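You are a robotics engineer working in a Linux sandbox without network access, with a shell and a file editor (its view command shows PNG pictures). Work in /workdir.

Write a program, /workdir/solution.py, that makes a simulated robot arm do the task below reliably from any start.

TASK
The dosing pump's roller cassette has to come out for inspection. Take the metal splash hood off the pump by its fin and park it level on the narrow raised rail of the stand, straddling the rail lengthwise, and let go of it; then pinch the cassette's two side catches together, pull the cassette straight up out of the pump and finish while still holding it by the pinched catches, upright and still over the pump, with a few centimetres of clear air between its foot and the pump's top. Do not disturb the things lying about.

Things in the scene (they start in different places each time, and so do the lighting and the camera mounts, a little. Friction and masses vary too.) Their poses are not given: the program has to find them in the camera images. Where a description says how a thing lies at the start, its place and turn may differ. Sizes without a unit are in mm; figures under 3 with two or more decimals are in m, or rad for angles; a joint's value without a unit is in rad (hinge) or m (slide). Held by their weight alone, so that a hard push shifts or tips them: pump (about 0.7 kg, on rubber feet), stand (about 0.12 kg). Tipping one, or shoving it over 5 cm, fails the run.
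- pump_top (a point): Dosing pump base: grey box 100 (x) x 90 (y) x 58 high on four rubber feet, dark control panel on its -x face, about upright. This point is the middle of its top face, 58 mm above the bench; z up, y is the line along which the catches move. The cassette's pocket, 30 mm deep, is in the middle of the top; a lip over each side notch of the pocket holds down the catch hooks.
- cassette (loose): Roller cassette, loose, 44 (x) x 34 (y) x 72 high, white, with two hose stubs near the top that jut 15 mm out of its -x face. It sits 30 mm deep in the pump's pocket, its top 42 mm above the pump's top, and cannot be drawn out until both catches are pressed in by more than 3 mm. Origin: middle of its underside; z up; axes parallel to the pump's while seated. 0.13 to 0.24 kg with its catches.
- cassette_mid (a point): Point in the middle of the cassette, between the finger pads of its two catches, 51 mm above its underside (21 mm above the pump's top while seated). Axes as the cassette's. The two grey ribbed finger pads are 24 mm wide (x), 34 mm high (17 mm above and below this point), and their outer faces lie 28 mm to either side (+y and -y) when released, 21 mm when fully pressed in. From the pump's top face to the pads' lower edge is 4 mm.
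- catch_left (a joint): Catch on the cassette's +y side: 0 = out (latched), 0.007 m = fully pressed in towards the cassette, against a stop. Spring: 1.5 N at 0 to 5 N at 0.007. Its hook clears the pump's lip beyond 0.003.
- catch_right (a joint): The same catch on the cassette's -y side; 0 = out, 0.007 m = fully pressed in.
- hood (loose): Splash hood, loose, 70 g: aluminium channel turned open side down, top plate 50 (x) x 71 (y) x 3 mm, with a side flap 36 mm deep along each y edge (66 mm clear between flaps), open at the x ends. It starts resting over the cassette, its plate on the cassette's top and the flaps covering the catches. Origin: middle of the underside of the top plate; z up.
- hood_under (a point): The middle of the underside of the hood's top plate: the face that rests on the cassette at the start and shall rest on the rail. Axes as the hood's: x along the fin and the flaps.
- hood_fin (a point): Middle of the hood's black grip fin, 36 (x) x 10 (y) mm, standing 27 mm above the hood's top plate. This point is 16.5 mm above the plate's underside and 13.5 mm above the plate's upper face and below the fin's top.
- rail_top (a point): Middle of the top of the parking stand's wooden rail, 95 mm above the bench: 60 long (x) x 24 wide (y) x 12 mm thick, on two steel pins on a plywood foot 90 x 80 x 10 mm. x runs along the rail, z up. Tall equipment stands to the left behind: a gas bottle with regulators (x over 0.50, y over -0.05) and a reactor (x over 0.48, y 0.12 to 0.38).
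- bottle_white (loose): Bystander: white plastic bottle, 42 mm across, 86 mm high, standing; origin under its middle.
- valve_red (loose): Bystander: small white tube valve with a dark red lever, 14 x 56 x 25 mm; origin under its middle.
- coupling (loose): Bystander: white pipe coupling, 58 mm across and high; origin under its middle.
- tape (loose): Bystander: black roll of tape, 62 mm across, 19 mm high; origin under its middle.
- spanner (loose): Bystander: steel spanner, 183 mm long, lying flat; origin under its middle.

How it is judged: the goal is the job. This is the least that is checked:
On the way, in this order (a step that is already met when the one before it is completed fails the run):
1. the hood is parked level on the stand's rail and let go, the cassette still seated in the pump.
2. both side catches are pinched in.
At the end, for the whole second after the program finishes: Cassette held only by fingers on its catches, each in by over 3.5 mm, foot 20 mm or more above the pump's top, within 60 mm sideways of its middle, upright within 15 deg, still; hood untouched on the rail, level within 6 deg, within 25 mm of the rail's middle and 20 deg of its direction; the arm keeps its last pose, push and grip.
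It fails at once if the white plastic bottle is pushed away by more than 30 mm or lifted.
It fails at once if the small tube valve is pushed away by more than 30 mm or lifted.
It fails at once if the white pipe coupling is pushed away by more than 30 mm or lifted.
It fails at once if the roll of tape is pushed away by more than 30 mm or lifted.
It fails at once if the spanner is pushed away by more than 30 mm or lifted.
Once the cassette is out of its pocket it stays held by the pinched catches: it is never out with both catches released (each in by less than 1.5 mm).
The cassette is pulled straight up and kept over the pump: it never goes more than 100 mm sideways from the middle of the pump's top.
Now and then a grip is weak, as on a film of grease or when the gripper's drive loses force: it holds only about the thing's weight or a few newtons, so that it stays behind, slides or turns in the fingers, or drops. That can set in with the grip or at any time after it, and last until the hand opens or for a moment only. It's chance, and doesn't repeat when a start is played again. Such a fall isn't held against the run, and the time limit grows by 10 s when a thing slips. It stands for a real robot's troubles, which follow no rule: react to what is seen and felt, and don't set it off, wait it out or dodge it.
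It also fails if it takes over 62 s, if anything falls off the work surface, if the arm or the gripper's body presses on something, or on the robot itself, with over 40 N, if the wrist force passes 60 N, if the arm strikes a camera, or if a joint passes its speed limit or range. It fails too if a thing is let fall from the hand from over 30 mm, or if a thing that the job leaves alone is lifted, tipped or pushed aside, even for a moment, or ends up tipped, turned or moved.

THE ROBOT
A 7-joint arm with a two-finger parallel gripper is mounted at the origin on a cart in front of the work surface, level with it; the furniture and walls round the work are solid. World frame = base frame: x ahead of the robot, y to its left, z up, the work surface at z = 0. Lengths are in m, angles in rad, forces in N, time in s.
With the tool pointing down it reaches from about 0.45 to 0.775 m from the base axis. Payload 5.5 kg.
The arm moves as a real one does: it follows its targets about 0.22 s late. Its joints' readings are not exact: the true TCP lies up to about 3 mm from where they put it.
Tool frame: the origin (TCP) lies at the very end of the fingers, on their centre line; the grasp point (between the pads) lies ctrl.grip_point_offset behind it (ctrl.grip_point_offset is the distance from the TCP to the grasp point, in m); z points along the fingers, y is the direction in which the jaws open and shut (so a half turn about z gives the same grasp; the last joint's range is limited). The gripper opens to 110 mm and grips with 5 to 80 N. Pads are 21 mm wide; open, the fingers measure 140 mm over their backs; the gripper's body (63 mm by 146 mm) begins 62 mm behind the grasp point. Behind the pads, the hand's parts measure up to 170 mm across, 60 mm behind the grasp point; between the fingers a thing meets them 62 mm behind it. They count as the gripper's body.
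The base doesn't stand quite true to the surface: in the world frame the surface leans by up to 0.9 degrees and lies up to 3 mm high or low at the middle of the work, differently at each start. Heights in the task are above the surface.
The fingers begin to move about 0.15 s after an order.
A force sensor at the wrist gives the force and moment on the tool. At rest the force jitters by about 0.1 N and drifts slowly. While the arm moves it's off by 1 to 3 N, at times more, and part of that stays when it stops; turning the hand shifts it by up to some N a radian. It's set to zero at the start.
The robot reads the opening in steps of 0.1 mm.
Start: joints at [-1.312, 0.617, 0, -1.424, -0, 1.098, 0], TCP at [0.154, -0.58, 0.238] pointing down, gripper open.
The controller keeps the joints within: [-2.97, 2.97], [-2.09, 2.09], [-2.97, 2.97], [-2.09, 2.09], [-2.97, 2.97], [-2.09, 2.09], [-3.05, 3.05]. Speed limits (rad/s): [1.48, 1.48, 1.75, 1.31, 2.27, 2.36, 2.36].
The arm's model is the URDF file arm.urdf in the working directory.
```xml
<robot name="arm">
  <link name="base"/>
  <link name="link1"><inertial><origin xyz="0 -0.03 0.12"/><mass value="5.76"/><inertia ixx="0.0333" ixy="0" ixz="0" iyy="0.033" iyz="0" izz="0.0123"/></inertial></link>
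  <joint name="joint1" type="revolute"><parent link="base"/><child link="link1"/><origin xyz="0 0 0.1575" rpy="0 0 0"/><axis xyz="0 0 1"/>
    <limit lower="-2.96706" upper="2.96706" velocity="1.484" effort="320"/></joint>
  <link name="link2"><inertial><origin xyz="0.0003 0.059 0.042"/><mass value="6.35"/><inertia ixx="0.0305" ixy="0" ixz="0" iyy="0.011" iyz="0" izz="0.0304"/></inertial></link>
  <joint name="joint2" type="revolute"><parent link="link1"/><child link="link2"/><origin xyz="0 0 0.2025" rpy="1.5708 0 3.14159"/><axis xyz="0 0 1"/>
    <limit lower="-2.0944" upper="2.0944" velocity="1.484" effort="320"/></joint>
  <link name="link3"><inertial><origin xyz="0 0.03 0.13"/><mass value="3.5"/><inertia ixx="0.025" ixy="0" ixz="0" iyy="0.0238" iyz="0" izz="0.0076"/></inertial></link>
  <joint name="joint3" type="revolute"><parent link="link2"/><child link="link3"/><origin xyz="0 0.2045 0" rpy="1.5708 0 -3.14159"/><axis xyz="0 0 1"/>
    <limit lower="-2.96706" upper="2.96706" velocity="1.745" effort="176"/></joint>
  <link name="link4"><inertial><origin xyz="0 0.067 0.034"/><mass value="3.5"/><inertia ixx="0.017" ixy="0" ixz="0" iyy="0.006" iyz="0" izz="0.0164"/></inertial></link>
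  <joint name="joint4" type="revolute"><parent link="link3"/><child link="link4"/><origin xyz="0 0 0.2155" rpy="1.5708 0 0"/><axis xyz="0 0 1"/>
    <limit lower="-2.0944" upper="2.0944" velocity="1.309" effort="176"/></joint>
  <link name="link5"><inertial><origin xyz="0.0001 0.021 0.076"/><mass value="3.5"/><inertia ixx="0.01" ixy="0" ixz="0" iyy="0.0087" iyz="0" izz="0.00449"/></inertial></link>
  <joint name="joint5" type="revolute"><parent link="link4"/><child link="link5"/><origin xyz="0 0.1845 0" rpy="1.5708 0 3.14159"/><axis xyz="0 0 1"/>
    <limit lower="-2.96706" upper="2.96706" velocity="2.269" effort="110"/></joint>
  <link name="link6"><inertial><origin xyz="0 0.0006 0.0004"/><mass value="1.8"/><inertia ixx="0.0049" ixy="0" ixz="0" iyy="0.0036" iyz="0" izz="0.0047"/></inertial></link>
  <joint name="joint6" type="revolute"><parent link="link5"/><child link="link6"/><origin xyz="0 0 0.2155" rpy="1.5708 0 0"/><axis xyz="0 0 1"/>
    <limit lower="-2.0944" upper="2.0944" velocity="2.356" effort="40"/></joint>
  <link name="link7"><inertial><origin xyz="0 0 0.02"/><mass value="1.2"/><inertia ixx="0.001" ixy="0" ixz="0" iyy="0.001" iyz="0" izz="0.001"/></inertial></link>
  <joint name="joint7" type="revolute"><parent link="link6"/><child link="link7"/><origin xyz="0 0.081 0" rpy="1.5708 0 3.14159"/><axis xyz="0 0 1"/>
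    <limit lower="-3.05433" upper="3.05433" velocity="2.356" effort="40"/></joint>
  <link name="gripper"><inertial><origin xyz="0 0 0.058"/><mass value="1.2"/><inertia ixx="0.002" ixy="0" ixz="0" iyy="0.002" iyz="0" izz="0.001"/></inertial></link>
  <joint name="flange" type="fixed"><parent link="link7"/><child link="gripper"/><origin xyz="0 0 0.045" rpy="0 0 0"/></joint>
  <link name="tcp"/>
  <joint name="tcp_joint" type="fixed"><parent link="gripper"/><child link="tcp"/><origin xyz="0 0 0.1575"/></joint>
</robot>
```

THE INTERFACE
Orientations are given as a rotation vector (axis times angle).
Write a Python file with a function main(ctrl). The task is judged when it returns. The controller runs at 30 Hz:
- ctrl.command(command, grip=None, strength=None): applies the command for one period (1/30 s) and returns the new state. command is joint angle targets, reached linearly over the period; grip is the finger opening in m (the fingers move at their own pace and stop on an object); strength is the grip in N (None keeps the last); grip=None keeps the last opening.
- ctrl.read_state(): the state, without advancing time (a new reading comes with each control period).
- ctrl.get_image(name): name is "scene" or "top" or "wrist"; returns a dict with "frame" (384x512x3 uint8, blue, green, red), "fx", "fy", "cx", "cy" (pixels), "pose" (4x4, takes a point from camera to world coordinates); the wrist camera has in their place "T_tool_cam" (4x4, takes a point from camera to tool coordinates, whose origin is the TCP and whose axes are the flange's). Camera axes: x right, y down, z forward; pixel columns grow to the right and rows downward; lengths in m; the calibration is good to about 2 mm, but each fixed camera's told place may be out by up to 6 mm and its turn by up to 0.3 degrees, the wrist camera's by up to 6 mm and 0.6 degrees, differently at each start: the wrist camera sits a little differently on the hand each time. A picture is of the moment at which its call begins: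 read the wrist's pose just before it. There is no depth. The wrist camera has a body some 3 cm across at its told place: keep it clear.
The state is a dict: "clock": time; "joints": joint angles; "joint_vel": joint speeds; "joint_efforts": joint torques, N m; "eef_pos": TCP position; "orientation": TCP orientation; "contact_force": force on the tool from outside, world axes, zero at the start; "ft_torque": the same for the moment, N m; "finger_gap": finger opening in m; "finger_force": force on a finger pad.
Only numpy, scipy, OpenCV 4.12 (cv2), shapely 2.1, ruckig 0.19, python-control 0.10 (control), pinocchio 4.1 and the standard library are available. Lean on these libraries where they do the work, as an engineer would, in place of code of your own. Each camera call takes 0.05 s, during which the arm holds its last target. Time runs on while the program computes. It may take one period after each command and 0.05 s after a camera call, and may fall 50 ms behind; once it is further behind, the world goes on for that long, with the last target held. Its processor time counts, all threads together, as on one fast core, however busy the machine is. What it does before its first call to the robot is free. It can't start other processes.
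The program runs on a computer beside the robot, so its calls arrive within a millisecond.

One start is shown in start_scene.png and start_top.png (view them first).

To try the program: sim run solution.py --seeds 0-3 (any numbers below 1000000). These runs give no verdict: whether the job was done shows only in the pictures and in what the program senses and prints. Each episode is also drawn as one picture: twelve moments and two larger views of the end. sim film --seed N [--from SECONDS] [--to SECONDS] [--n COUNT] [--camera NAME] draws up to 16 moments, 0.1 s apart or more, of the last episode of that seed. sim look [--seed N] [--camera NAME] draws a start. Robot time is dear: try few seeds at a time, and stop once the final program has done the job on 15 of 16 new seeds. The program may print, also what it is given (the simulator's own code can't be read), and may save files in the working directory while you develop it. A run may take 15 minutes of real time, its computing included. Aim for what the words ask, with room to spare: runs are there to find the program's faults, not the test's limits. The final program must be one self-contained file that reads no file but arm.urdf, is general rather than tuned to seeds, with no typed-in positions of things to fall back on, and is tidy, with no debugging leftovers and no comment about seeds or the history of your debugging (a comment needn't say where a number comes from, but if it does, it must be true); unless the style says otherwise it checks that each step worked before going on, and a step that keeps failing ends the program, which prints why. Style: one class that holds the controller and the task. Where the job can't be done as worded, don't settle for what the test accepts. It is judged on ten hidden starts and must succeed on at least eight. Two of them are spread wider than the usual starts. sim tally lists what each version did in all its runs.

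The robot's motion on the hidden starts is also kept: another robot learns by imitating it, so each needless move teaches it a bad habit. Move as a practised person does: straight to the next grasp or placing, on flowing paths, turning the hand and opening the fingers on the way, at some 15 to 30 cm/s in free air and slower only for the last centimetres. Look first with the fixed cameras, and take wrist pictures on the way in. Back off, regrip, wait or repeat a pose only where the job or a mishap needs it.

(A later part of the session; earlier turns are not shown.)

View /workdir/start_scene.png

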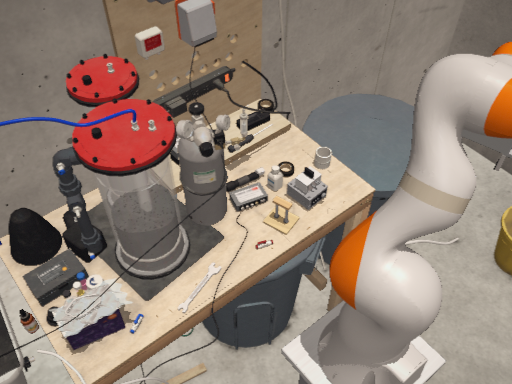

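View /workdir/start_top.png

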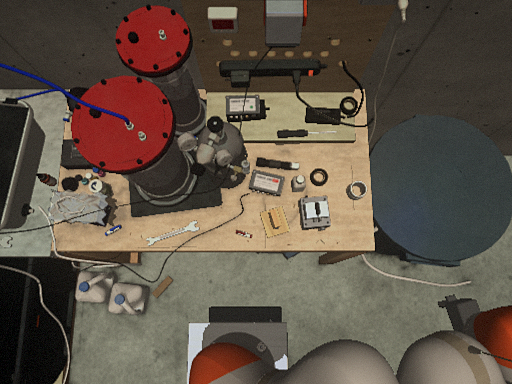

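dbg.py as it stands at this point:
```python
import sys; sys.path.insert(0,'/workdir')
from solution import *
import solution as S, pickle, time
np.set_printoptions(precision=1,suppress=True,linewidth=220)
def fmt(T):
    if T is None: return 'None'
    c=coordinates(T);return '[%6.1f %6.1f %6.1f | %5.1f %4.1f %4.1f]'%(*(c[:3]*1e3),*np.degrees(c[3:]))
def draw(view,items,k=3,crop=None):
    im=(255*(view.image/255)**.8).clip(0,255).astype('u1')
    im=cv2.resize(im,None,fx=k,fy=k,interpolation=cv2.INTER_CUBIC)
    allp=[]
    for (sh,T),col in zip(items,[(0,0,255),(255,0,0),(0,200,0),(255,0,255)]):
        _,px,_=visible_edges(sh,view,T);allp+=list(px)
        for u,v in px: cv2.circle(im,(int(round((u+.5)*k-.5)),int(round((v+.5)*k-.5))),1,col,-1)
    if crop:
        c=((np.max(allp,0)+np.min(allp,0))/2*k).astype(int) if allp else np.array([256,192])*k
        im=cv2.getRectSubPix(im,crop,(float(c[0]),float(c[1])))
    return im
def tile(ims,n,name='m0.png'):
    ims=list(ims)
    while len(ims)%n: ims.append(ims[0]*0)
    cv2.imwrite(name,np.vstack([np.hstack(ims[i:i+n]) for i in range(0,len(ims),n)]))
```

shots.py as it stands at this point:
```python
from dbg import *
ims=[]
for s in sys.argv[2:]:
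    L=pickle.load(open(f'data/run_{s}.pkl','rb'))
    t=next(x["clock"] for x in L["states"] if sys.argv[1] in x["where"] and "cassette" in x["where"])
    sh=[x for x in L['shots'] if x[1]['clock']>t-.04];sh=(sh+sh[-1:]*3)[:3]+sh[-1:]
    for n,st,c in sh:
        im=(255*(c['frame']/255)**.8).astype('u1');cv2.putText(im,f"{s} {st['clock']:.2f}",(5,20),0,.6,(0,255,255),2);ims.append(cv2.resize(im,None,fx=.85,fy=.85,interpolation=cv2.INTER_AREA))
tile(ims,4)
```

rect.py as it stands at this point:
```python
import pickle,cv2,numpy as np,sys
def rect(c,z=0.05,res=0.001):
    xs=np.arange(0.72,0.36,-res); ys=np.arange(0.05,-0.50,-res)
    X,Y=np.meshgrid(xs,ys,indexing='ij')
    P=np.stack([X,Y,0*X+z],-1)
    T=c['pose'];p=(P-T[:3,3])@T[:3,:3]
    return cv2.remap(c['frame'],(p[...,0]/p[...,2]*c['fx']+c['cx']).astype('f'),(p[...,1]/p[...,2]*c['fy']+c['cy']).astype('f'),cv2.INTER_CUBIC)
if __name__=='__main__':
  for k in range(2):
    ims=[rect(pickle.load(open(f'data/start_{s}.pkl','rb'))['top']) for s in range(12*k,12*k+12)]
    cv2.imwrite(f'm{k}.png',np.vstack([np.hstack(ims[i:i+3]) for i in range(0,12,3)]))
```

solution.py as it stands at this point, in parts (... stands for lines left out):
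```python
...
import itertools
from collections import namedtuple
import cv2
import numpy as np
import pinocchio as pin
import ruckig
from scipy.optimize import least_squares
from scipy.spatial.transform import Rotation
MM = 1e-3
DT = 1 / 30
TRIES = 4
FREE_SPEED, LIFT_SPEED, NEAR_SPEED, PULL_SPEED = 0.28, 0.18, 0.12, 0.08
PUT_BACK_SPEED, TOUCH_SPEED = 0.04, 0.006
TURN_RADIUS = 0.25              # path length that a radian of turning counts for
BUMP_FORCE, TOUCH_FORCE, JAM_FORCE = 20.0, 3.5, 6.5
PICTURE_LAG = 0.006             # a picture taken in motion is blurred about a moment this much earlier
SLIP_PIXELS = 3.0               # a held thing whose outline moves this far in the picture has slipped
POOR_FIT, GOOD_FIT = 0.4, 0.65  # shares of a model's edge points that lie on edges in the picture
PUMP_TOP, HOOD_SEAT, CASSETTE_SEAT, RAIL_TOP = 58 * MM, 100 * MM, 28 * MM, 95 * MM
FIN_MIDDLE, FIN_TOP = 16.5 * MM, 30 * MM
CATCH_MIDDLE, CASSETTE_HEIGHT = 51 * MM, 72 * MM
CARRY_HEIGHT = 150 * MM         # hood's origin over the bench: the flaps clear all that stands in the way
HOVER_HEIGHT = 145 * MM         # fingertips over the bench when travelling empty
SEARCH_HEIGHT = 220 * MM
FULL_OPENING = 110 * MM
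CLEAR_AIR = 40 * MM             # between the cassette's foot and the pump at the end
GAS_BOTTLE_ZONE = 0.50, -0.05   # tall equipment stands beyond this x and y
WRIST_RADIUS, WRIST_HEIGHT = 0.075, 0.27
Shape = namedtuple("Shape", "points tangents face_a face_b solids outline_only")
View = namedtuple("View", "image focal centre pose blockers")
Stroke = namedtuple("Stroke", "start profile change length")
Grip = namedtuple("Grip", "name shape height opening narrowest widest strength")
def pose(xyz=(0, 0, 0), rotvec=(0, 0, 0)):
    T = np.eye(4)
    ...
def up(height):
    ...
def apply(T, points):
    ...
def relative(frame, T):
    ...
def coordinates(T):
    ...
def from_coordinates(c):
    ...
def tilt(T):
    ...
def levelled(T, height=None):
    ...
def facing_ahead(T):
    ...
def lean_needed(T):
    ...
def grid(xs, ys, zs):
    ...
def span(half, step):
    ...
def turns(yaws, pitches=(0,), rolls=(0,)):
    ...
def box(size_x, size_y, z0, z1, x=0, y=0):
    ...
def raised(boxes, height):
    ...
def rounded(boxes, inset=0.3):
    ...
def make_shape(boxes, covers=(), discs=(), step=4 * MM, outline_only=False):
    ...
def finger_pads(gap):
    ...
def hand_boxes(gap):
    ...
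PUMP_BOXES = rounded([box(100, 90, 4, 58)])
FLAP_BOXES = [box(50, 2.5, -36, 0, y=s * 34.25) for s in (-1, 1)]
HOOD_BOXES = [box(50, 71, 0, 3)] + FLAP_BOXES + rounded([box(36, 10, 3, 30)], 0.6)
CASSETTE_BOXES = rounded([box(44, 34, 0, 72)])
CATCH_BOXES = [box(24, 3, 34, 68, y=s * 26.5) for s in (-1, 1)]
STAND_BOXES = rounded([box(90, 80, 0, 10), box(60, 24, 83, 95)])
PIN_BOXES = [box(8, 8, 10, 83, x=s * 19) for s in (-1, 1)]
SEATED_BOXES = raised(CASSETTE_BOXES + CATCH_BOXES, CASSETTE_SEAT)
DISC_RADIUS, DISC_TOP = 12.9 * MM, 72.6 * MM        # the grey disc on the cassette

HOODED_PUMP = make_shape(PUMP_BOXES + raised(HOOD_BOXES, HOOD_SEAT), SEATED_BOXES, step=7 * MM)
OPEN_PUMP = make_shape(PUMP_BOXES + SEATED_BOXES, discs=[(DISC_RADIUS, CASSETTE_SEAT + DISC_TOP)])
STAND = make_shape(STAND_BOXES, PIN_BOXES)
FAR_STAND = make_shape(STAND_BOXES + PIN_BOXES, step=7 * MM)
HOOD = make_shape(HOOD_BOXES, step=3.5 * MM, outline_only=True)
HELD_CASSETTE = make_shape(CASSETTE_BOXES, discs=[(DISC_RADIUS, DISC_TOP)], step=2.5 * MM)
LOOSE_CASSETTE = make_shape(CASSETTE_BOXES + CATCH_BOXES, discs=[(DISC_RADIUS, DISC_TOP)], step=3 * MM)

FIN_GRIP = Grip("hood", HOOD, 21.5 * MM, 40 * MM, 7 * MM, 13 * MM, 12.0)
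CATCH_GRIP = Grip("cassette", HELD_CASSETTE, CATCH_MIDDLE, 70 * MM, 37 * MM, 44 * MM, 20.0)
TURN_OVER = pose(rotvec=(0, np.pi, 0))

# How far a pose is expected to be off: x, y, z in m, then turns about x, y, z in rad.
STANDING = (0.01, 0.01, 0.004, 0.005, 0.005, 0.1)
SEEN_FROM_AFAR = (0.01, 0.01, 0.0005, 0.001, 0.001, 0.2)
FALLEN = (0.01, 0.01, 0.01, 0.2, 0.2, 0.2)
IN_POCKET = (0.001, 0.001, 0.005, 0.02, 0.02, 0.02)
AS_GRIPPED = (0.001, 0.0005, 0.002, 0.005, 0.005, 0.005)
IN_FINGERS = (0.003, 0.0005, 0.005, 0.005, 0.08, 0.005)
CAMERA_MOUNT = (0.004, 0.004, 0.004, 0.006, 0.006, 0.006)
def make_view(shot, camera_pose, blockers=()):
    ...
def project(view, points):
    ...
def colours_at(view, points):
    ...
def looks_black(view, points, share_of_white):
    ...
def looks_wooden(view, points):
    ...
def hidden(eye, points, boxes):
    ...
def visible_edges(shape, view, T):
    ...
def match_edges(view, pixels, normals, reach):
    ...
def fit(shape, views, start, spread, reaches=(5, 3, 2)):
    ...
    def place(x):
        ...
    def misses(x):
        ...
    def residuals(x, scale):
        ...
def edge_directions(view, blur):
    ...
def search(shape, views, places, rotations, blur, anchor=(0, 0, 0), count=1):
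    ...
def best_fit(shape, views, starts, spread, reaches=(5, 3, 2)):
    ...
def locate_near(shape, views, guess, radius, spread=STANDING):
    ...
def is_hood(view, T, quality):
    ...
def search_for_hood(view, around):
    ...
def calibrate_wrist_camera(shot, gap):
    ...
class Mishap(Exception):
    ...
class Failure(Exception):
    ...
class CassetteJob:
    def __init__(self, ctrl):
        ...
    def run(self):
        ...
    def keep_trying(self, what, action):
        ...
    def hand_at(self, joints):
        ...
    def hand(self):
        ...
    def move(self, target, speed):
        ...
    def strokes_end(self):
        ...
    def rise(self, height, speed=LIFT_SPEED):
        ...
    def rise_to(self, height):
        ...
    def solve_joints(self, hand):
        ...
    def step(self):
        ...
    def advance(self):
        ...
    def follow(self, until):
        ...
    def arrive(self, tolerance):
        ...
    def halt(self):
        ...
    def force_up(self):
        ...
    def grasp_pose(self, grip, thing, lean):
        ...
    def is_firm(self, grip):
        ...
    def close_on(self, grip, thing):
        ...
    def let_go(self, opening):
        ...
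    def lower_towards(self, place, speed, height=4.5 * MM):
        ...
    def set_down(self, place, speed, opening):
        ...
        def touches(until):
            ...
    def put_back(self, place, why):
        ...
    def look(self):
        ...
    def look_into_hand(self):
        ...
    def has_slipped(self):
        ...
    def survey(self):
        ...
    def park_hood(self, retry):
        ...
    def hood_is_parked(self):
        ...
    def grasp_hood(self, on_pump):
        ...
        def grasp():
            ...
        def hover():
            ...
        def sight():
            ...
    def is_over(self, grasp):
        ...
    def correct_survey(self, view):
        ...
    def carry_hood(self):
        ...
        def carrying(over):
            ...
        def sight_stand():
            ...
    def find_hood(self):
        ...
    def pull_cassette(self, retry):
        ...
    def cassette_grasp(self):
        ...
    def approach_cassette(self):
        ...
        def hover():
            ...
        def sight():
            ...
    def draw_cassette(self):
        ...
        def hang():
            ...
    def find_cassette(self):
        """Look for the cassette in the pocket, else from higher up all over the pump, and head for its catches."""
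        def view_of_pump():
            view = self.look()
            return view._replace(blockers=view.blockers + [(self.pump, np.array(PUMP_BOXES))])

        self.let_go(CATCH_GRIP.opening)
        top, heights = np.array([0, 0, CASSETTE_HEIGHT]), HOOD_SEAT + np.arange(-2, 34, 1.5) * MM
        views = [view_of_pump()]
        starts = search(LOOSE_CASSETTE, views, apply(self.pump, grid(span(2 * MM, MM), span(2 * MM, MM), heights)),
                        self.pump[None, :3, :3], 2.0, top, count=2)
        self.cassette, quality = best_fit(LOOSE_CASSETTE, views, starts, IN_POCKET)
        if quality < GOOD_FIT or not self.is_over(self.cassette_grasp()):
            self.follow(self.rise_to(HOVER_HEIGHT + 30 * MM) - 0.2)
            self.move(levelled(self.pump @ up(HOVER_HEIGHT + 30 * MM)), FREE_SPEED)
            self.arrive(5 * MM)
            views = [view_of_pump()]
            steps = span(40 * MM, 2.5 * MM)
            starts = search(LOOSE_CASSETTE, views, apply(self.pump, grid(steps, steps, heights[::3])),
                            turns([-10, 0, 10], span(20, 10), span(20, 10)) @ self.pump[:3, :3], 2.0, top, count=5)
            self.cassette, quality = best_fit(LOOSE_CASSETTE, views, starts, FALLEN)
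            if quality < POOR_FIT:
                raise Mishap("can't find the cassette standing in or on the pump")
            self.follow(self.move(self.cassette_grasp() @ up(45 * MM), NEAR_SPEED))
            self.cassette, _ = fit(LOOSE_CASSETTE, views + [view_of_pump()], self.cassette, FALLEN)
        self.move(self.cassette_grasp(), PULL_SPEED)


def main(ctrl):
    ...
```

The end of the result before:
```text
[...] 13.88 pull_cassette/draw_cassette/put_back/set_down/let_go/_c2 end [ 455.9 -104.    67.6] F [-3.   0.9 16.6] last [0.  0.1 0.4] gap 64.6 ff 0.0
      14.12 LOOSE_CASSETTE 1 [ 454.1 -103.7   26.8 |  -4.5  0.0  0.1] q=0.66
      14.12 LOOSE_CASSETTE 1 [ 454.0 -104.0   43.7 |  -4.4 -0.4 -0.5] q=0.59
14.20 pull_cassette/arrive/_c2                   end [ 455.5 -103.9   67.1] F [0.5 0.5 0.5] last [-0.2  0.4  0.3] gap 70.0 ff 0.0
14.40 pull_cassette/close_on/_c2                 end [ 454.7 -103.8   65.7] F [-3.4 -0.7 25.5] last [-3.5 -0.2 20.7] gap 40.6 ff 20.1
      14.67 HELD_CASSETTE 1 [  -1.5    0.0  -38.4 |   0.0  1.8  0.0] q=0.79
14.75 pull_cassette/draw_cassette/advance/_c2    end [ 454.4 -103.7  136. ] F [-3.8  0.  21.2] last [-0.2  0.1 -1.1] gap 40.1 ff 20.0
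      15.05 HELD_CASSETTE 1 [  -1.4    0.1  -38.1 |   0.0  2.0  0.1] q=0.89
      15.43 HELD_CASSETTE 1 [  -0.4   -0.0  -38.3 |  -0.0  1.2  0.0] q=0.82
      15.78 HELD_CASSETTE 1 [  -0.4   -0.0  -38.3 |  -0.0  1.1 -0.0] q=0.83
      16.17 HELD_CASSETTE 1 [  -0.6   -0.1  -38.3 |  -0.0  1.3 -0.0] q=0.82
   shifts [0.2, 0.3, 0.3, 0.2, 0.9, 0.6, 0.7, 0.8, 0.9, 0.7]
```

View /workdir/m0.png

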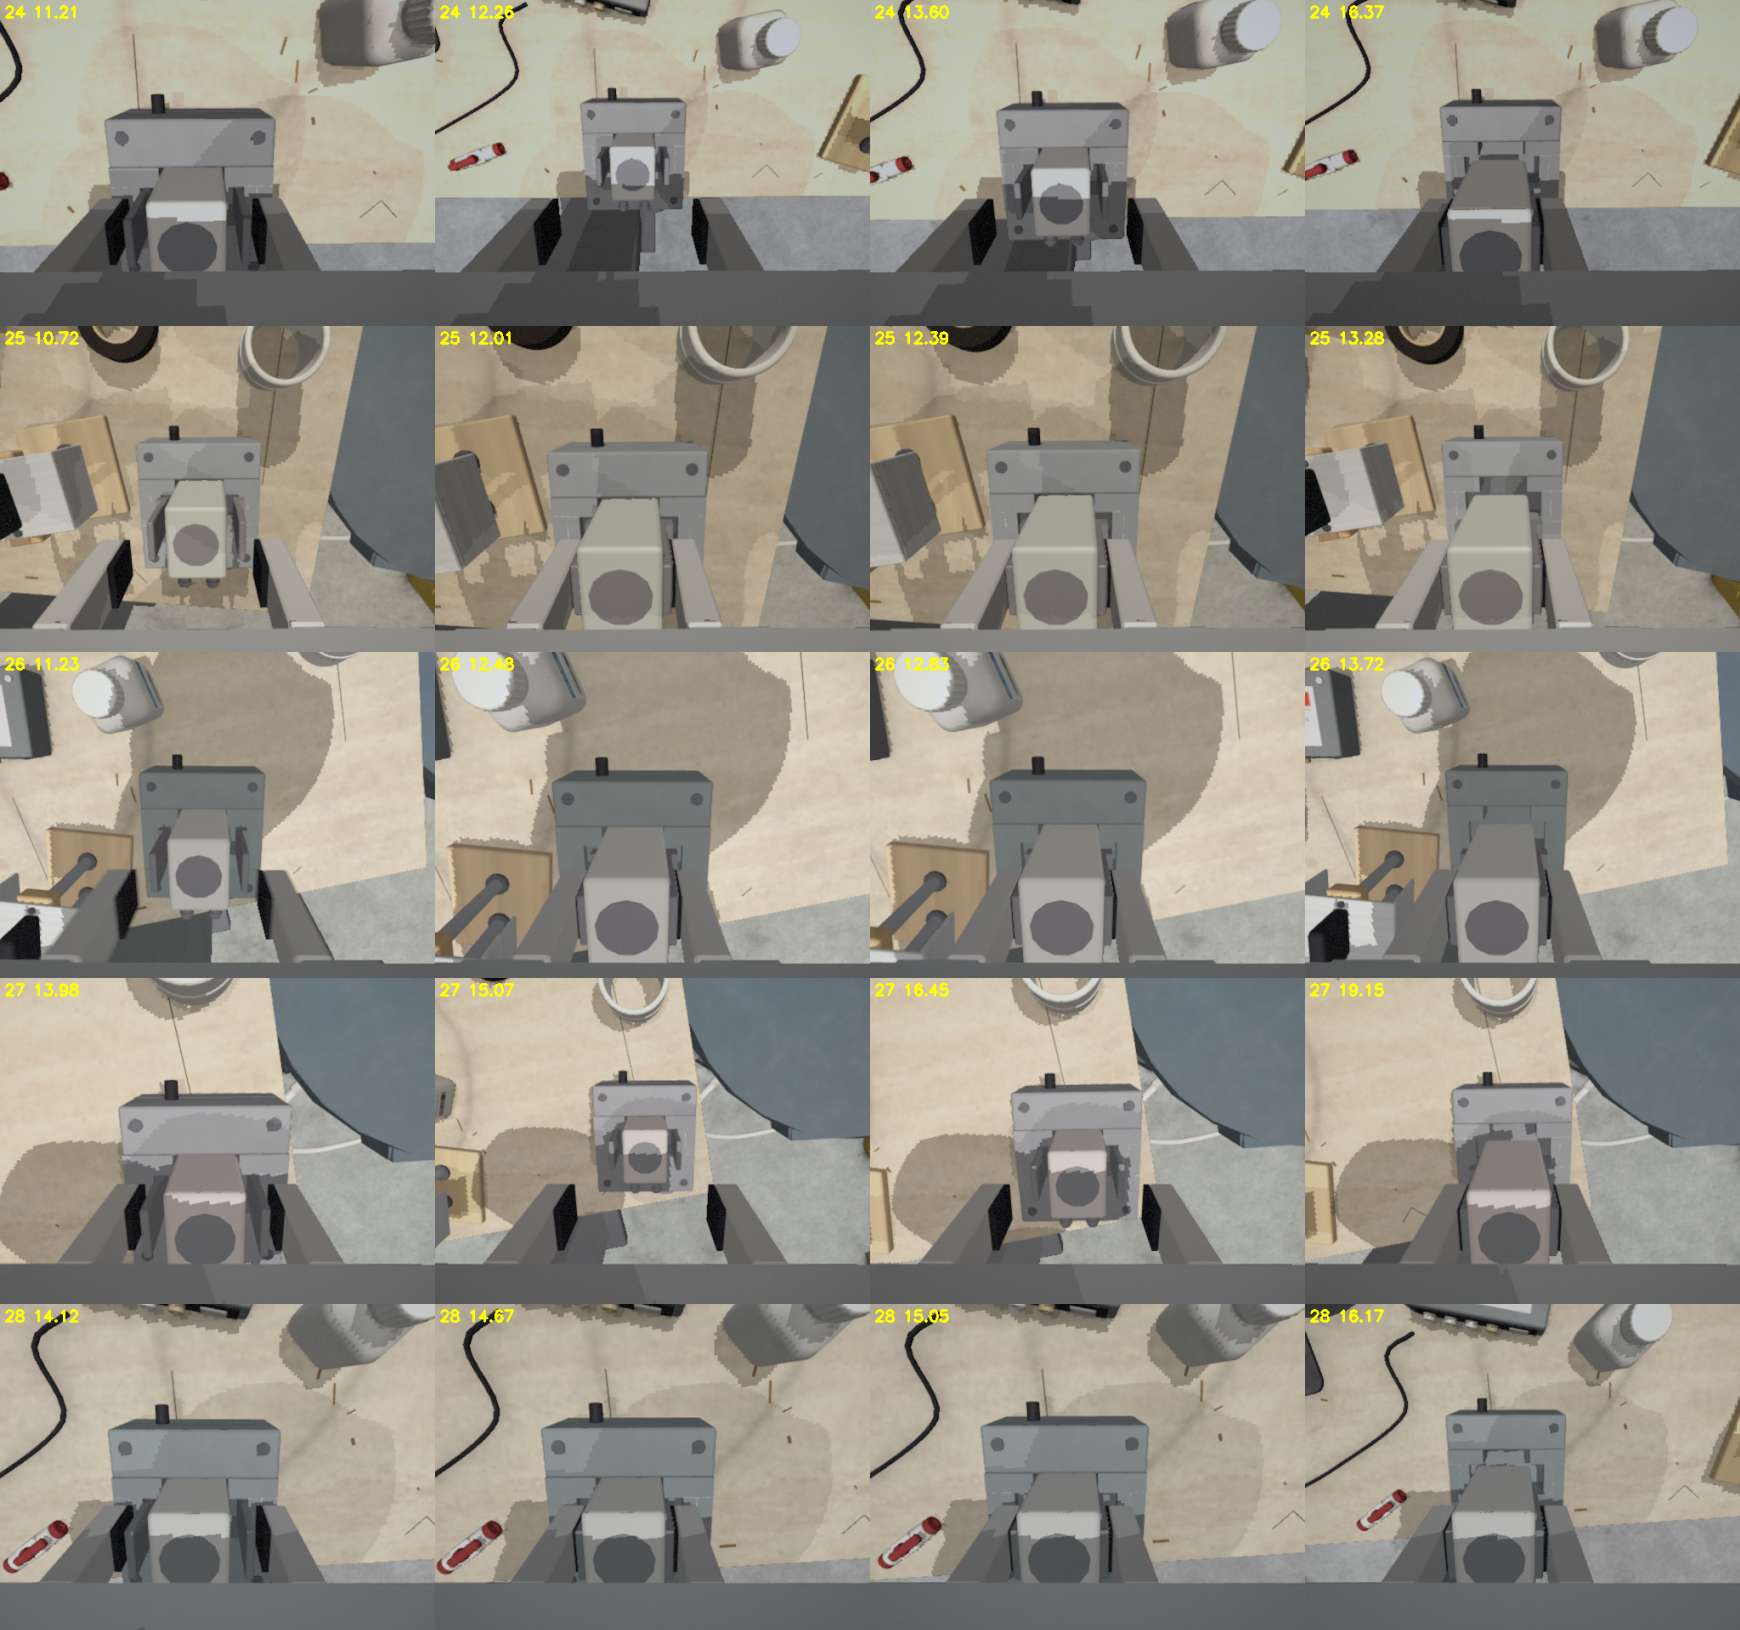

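```bash
cd /workdir; cat > t8.py <<'E'
from dbg import *
def V(f): return View(f[2][0][0].astype('f'),*f[2][0][1:])
for s in range(24,29):
    L=pickle.load(open(f'data/run_{s}.pkl','rb'));F=L['fits']
    pump=[f for f in F if f[1]=='OPEN_PUMP'][-1][5];L_=[f for f in F if f[1]=='LOOSE_CASSETTE']
    v=V(L_[0]);top,heights=np.array([0,0,CASSETTE_HEIGHT]),HOOD_SEAT+np.arange(-2,34,1.5)*MM
    for n,sh in(('loose',LOOSE_CASSETTE),('held',HELD_CASSETTE)):
        st=search(sh,[v],apply(pump,grid(span(2*MM,MM),span(2*MM,MM),heights)),pump[None,:3,:3],2.0,top,count=2)
        print(s,n,[(fmt(relative(pump,T)),round(float(q),2)) for T,q in (fit(sh,[v],T,IN_POCKET) for T in st)])
E
python3 t8.py
cat > t_sv2.py <<'E'
from dbg import *
import copy
class C:
    grip_point_offset=.0125
    def __init__(s,d): s.d=d
    def read_state(s): return s.d['state']
    def get_image(s,n): return s.d[n]
Ds=[pickle.load(open(f'data/start_{s}.pkl','rb')) for s in range(24)]
for s in range(24,29):
    sh=pickle.load(open(f'data/run_{s}.pkl','rb'))['shots'][:3];Ds.append({n:c for n,st,c in sh}|{'state':sh[0][1]})
rng=np.random.default_rng(0)
def run(d):
    j=CassetteJob(C(d));j.survey();return j
ref=[run(d) for d in Ds]
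for name,g in dict(dark=[.5]*3,bright=[1.35]*3,cold=[1.15,1,.85],warm=[.8,1,1.15],colddark=[.7,.6,.52]).items():
    bad=[]
    for s,(d,r) in enumerate(zip(Ds,ref)):
        e=copy.deepcopy(d)
        for n in('top','scene','wrist'): e[n]['frame']=(e[n]['frame']*np.array(g)+rng.normal(0,2,(384,512,3))).clip(0,255).astype('u1')
        try:
            j=run(e);err=[np.linalg.norm((getattr(j,k)-getattr(r,k))[:3,3])*1e3 for k in('pump','stand','mount')]
            if max(err[:2])>6 or err[2]>1.5 or abs(coordinates(relative(j.stand,r.stand))[3])>.1: bad.append((s,np.round(err)))
        except Failure as f: bad.append((s,str(f)[-12:]))
    print(name,bad)
E
OMP_NUM_THREADS=1 python3 t_sv2.py
```

```text
24 loose [('[  -1.2    0.4   25.9 |  -0.2  0.4  0.1]', 0.62), ('[  -1.2    0.2   41.8 |  -0.1 -0.2 -0.3]', 0.56)]
24 held [('[  -1.1   -0.1   27.1 |  -0.1  0.7 -0.3]', 0.78), ('[  -1.0    0.0   42.1 |   0.3 -0.2 -0.3]', 0.72)]
25 loose [('[  -1.4   -1.0   43.7 |  -0.1  0.8 -0.3]', 0.8), ('[  -2.0   -0.3   29.1 |  -0.4  0.9  0.6]', 0.48)]
25 held [('[  -1.3   -1.0   43.8 |  -0.0  0.8 -0.3]', 0.97), ('[  -1.5   -0.5   56.6 |  -1.7  0.4 -0.6]', 0.5)]
26 loose [('[  -1.4   -0.5   45.1 |  -0.2  0.7 -0.3]', 0.81), ('[  -1.8    0.2   31.1 |  -0.2  0.8  0.7]', 0.44)]
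26 held [('[  -1.2   -0.7   45.6 |   0.1  0.8 -0.4]', 0.97), ('[  -1.0   -0.5   59.5 |  -0.6 -0.3 -0.7]', 0.46)]
27 loose [('[  -1.1   -0.4   26.6 |  -0.1  0.4 -0.3]', 0.62), ('[  -1.0    0.1   58.6 |  -0.5  0.2 -0.0]', 0.54)]
27 held [('[  -1.0   -0.5   27.2 |  -0.0  0.6 -0.4]', 0.91), ('[  -0.8   -0.1   43.0 |   0.0  0.0 -0.0]', 0.56)]
28 loose [('[  -1.3    0.2   26.8 |  -0.3  0.5 -0.0]', 0.66), ('[  -1.2   -0.1   43.7 |  -0.2  0.0 -0.6]', 0.59)]
28 held [('[  -1.3    0.1   27.5 |   0.1  0.7 -0.1]', 0.85), ('[  -1.2   -0.1   43.1 |   0.2 -0.2 -0.5]', 0.7)]
dark []
bright [(24, array([0., 6., 0.]))]
cold [(0, 'ow the stand'), (2, array([ 0., 30.,  0.])), (3, 'ow the stand'), (4, 'ow the stand'), (5, array([0., 9., 0.])), (6, 'ow the stand'), (7, 'ow the stand'), (8, array([ 0., 28.,  0.])), (9, array([0., 7., 0.])), (10, 'ow the stand'), (11, 'ow the stand'), (12, 'ow the stand'), (13, array([ 0., 29.,  0.])), (14, 'ow the stand'), (15, 'ow the stand'), (16, array([ 0., 37.,  0.])), (18, 'ow the stand'), (19, array([ 1., 30.,  0.])), (20, array([ 0., 29.,  0.])), (21, 'ow the stand'), (22, 'ow the stand'), (24, 'ow the stand'), (25, array([ 0., 24.,  0.])), (26, 'ow the stand'), (27, array([ 0., 31.,  0.])), (28, 'ow the stand')]
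warm []
colddark [(0, 'ow the stand'), (1, array([ 0., 28.,  0.])), (2, 'ow the stand'), (3, 'ow the stand'), (4, 'ow the stand'), (5, array([ 0., 21.,  0.])), (6, 'ow the stand'), (7, 'ow the stand'), (8, 'ow the stand'), (9, array([1., 7., 0.])), (10, array([ 0., 13.,  0.])), (11, 'ow the stand'), (12, 'ow the stand'), (13, 'ow the stand'), (14, 'ow the stand'), (15, 'ow the stand'), (16, array([ 0., 11.,  0.])), (18, 'ow the stand'), (19, 'ow the stand'), (20, 'ow the stand'), (21, 'ow the stand'), (22, 'ow the stand'), (24, 'ow the stand'), (25, 'ow the stand'), (26, 'ow the stand'), (27, array([ 0., 31.,  0.])), (28, 'ow the stand')]
```

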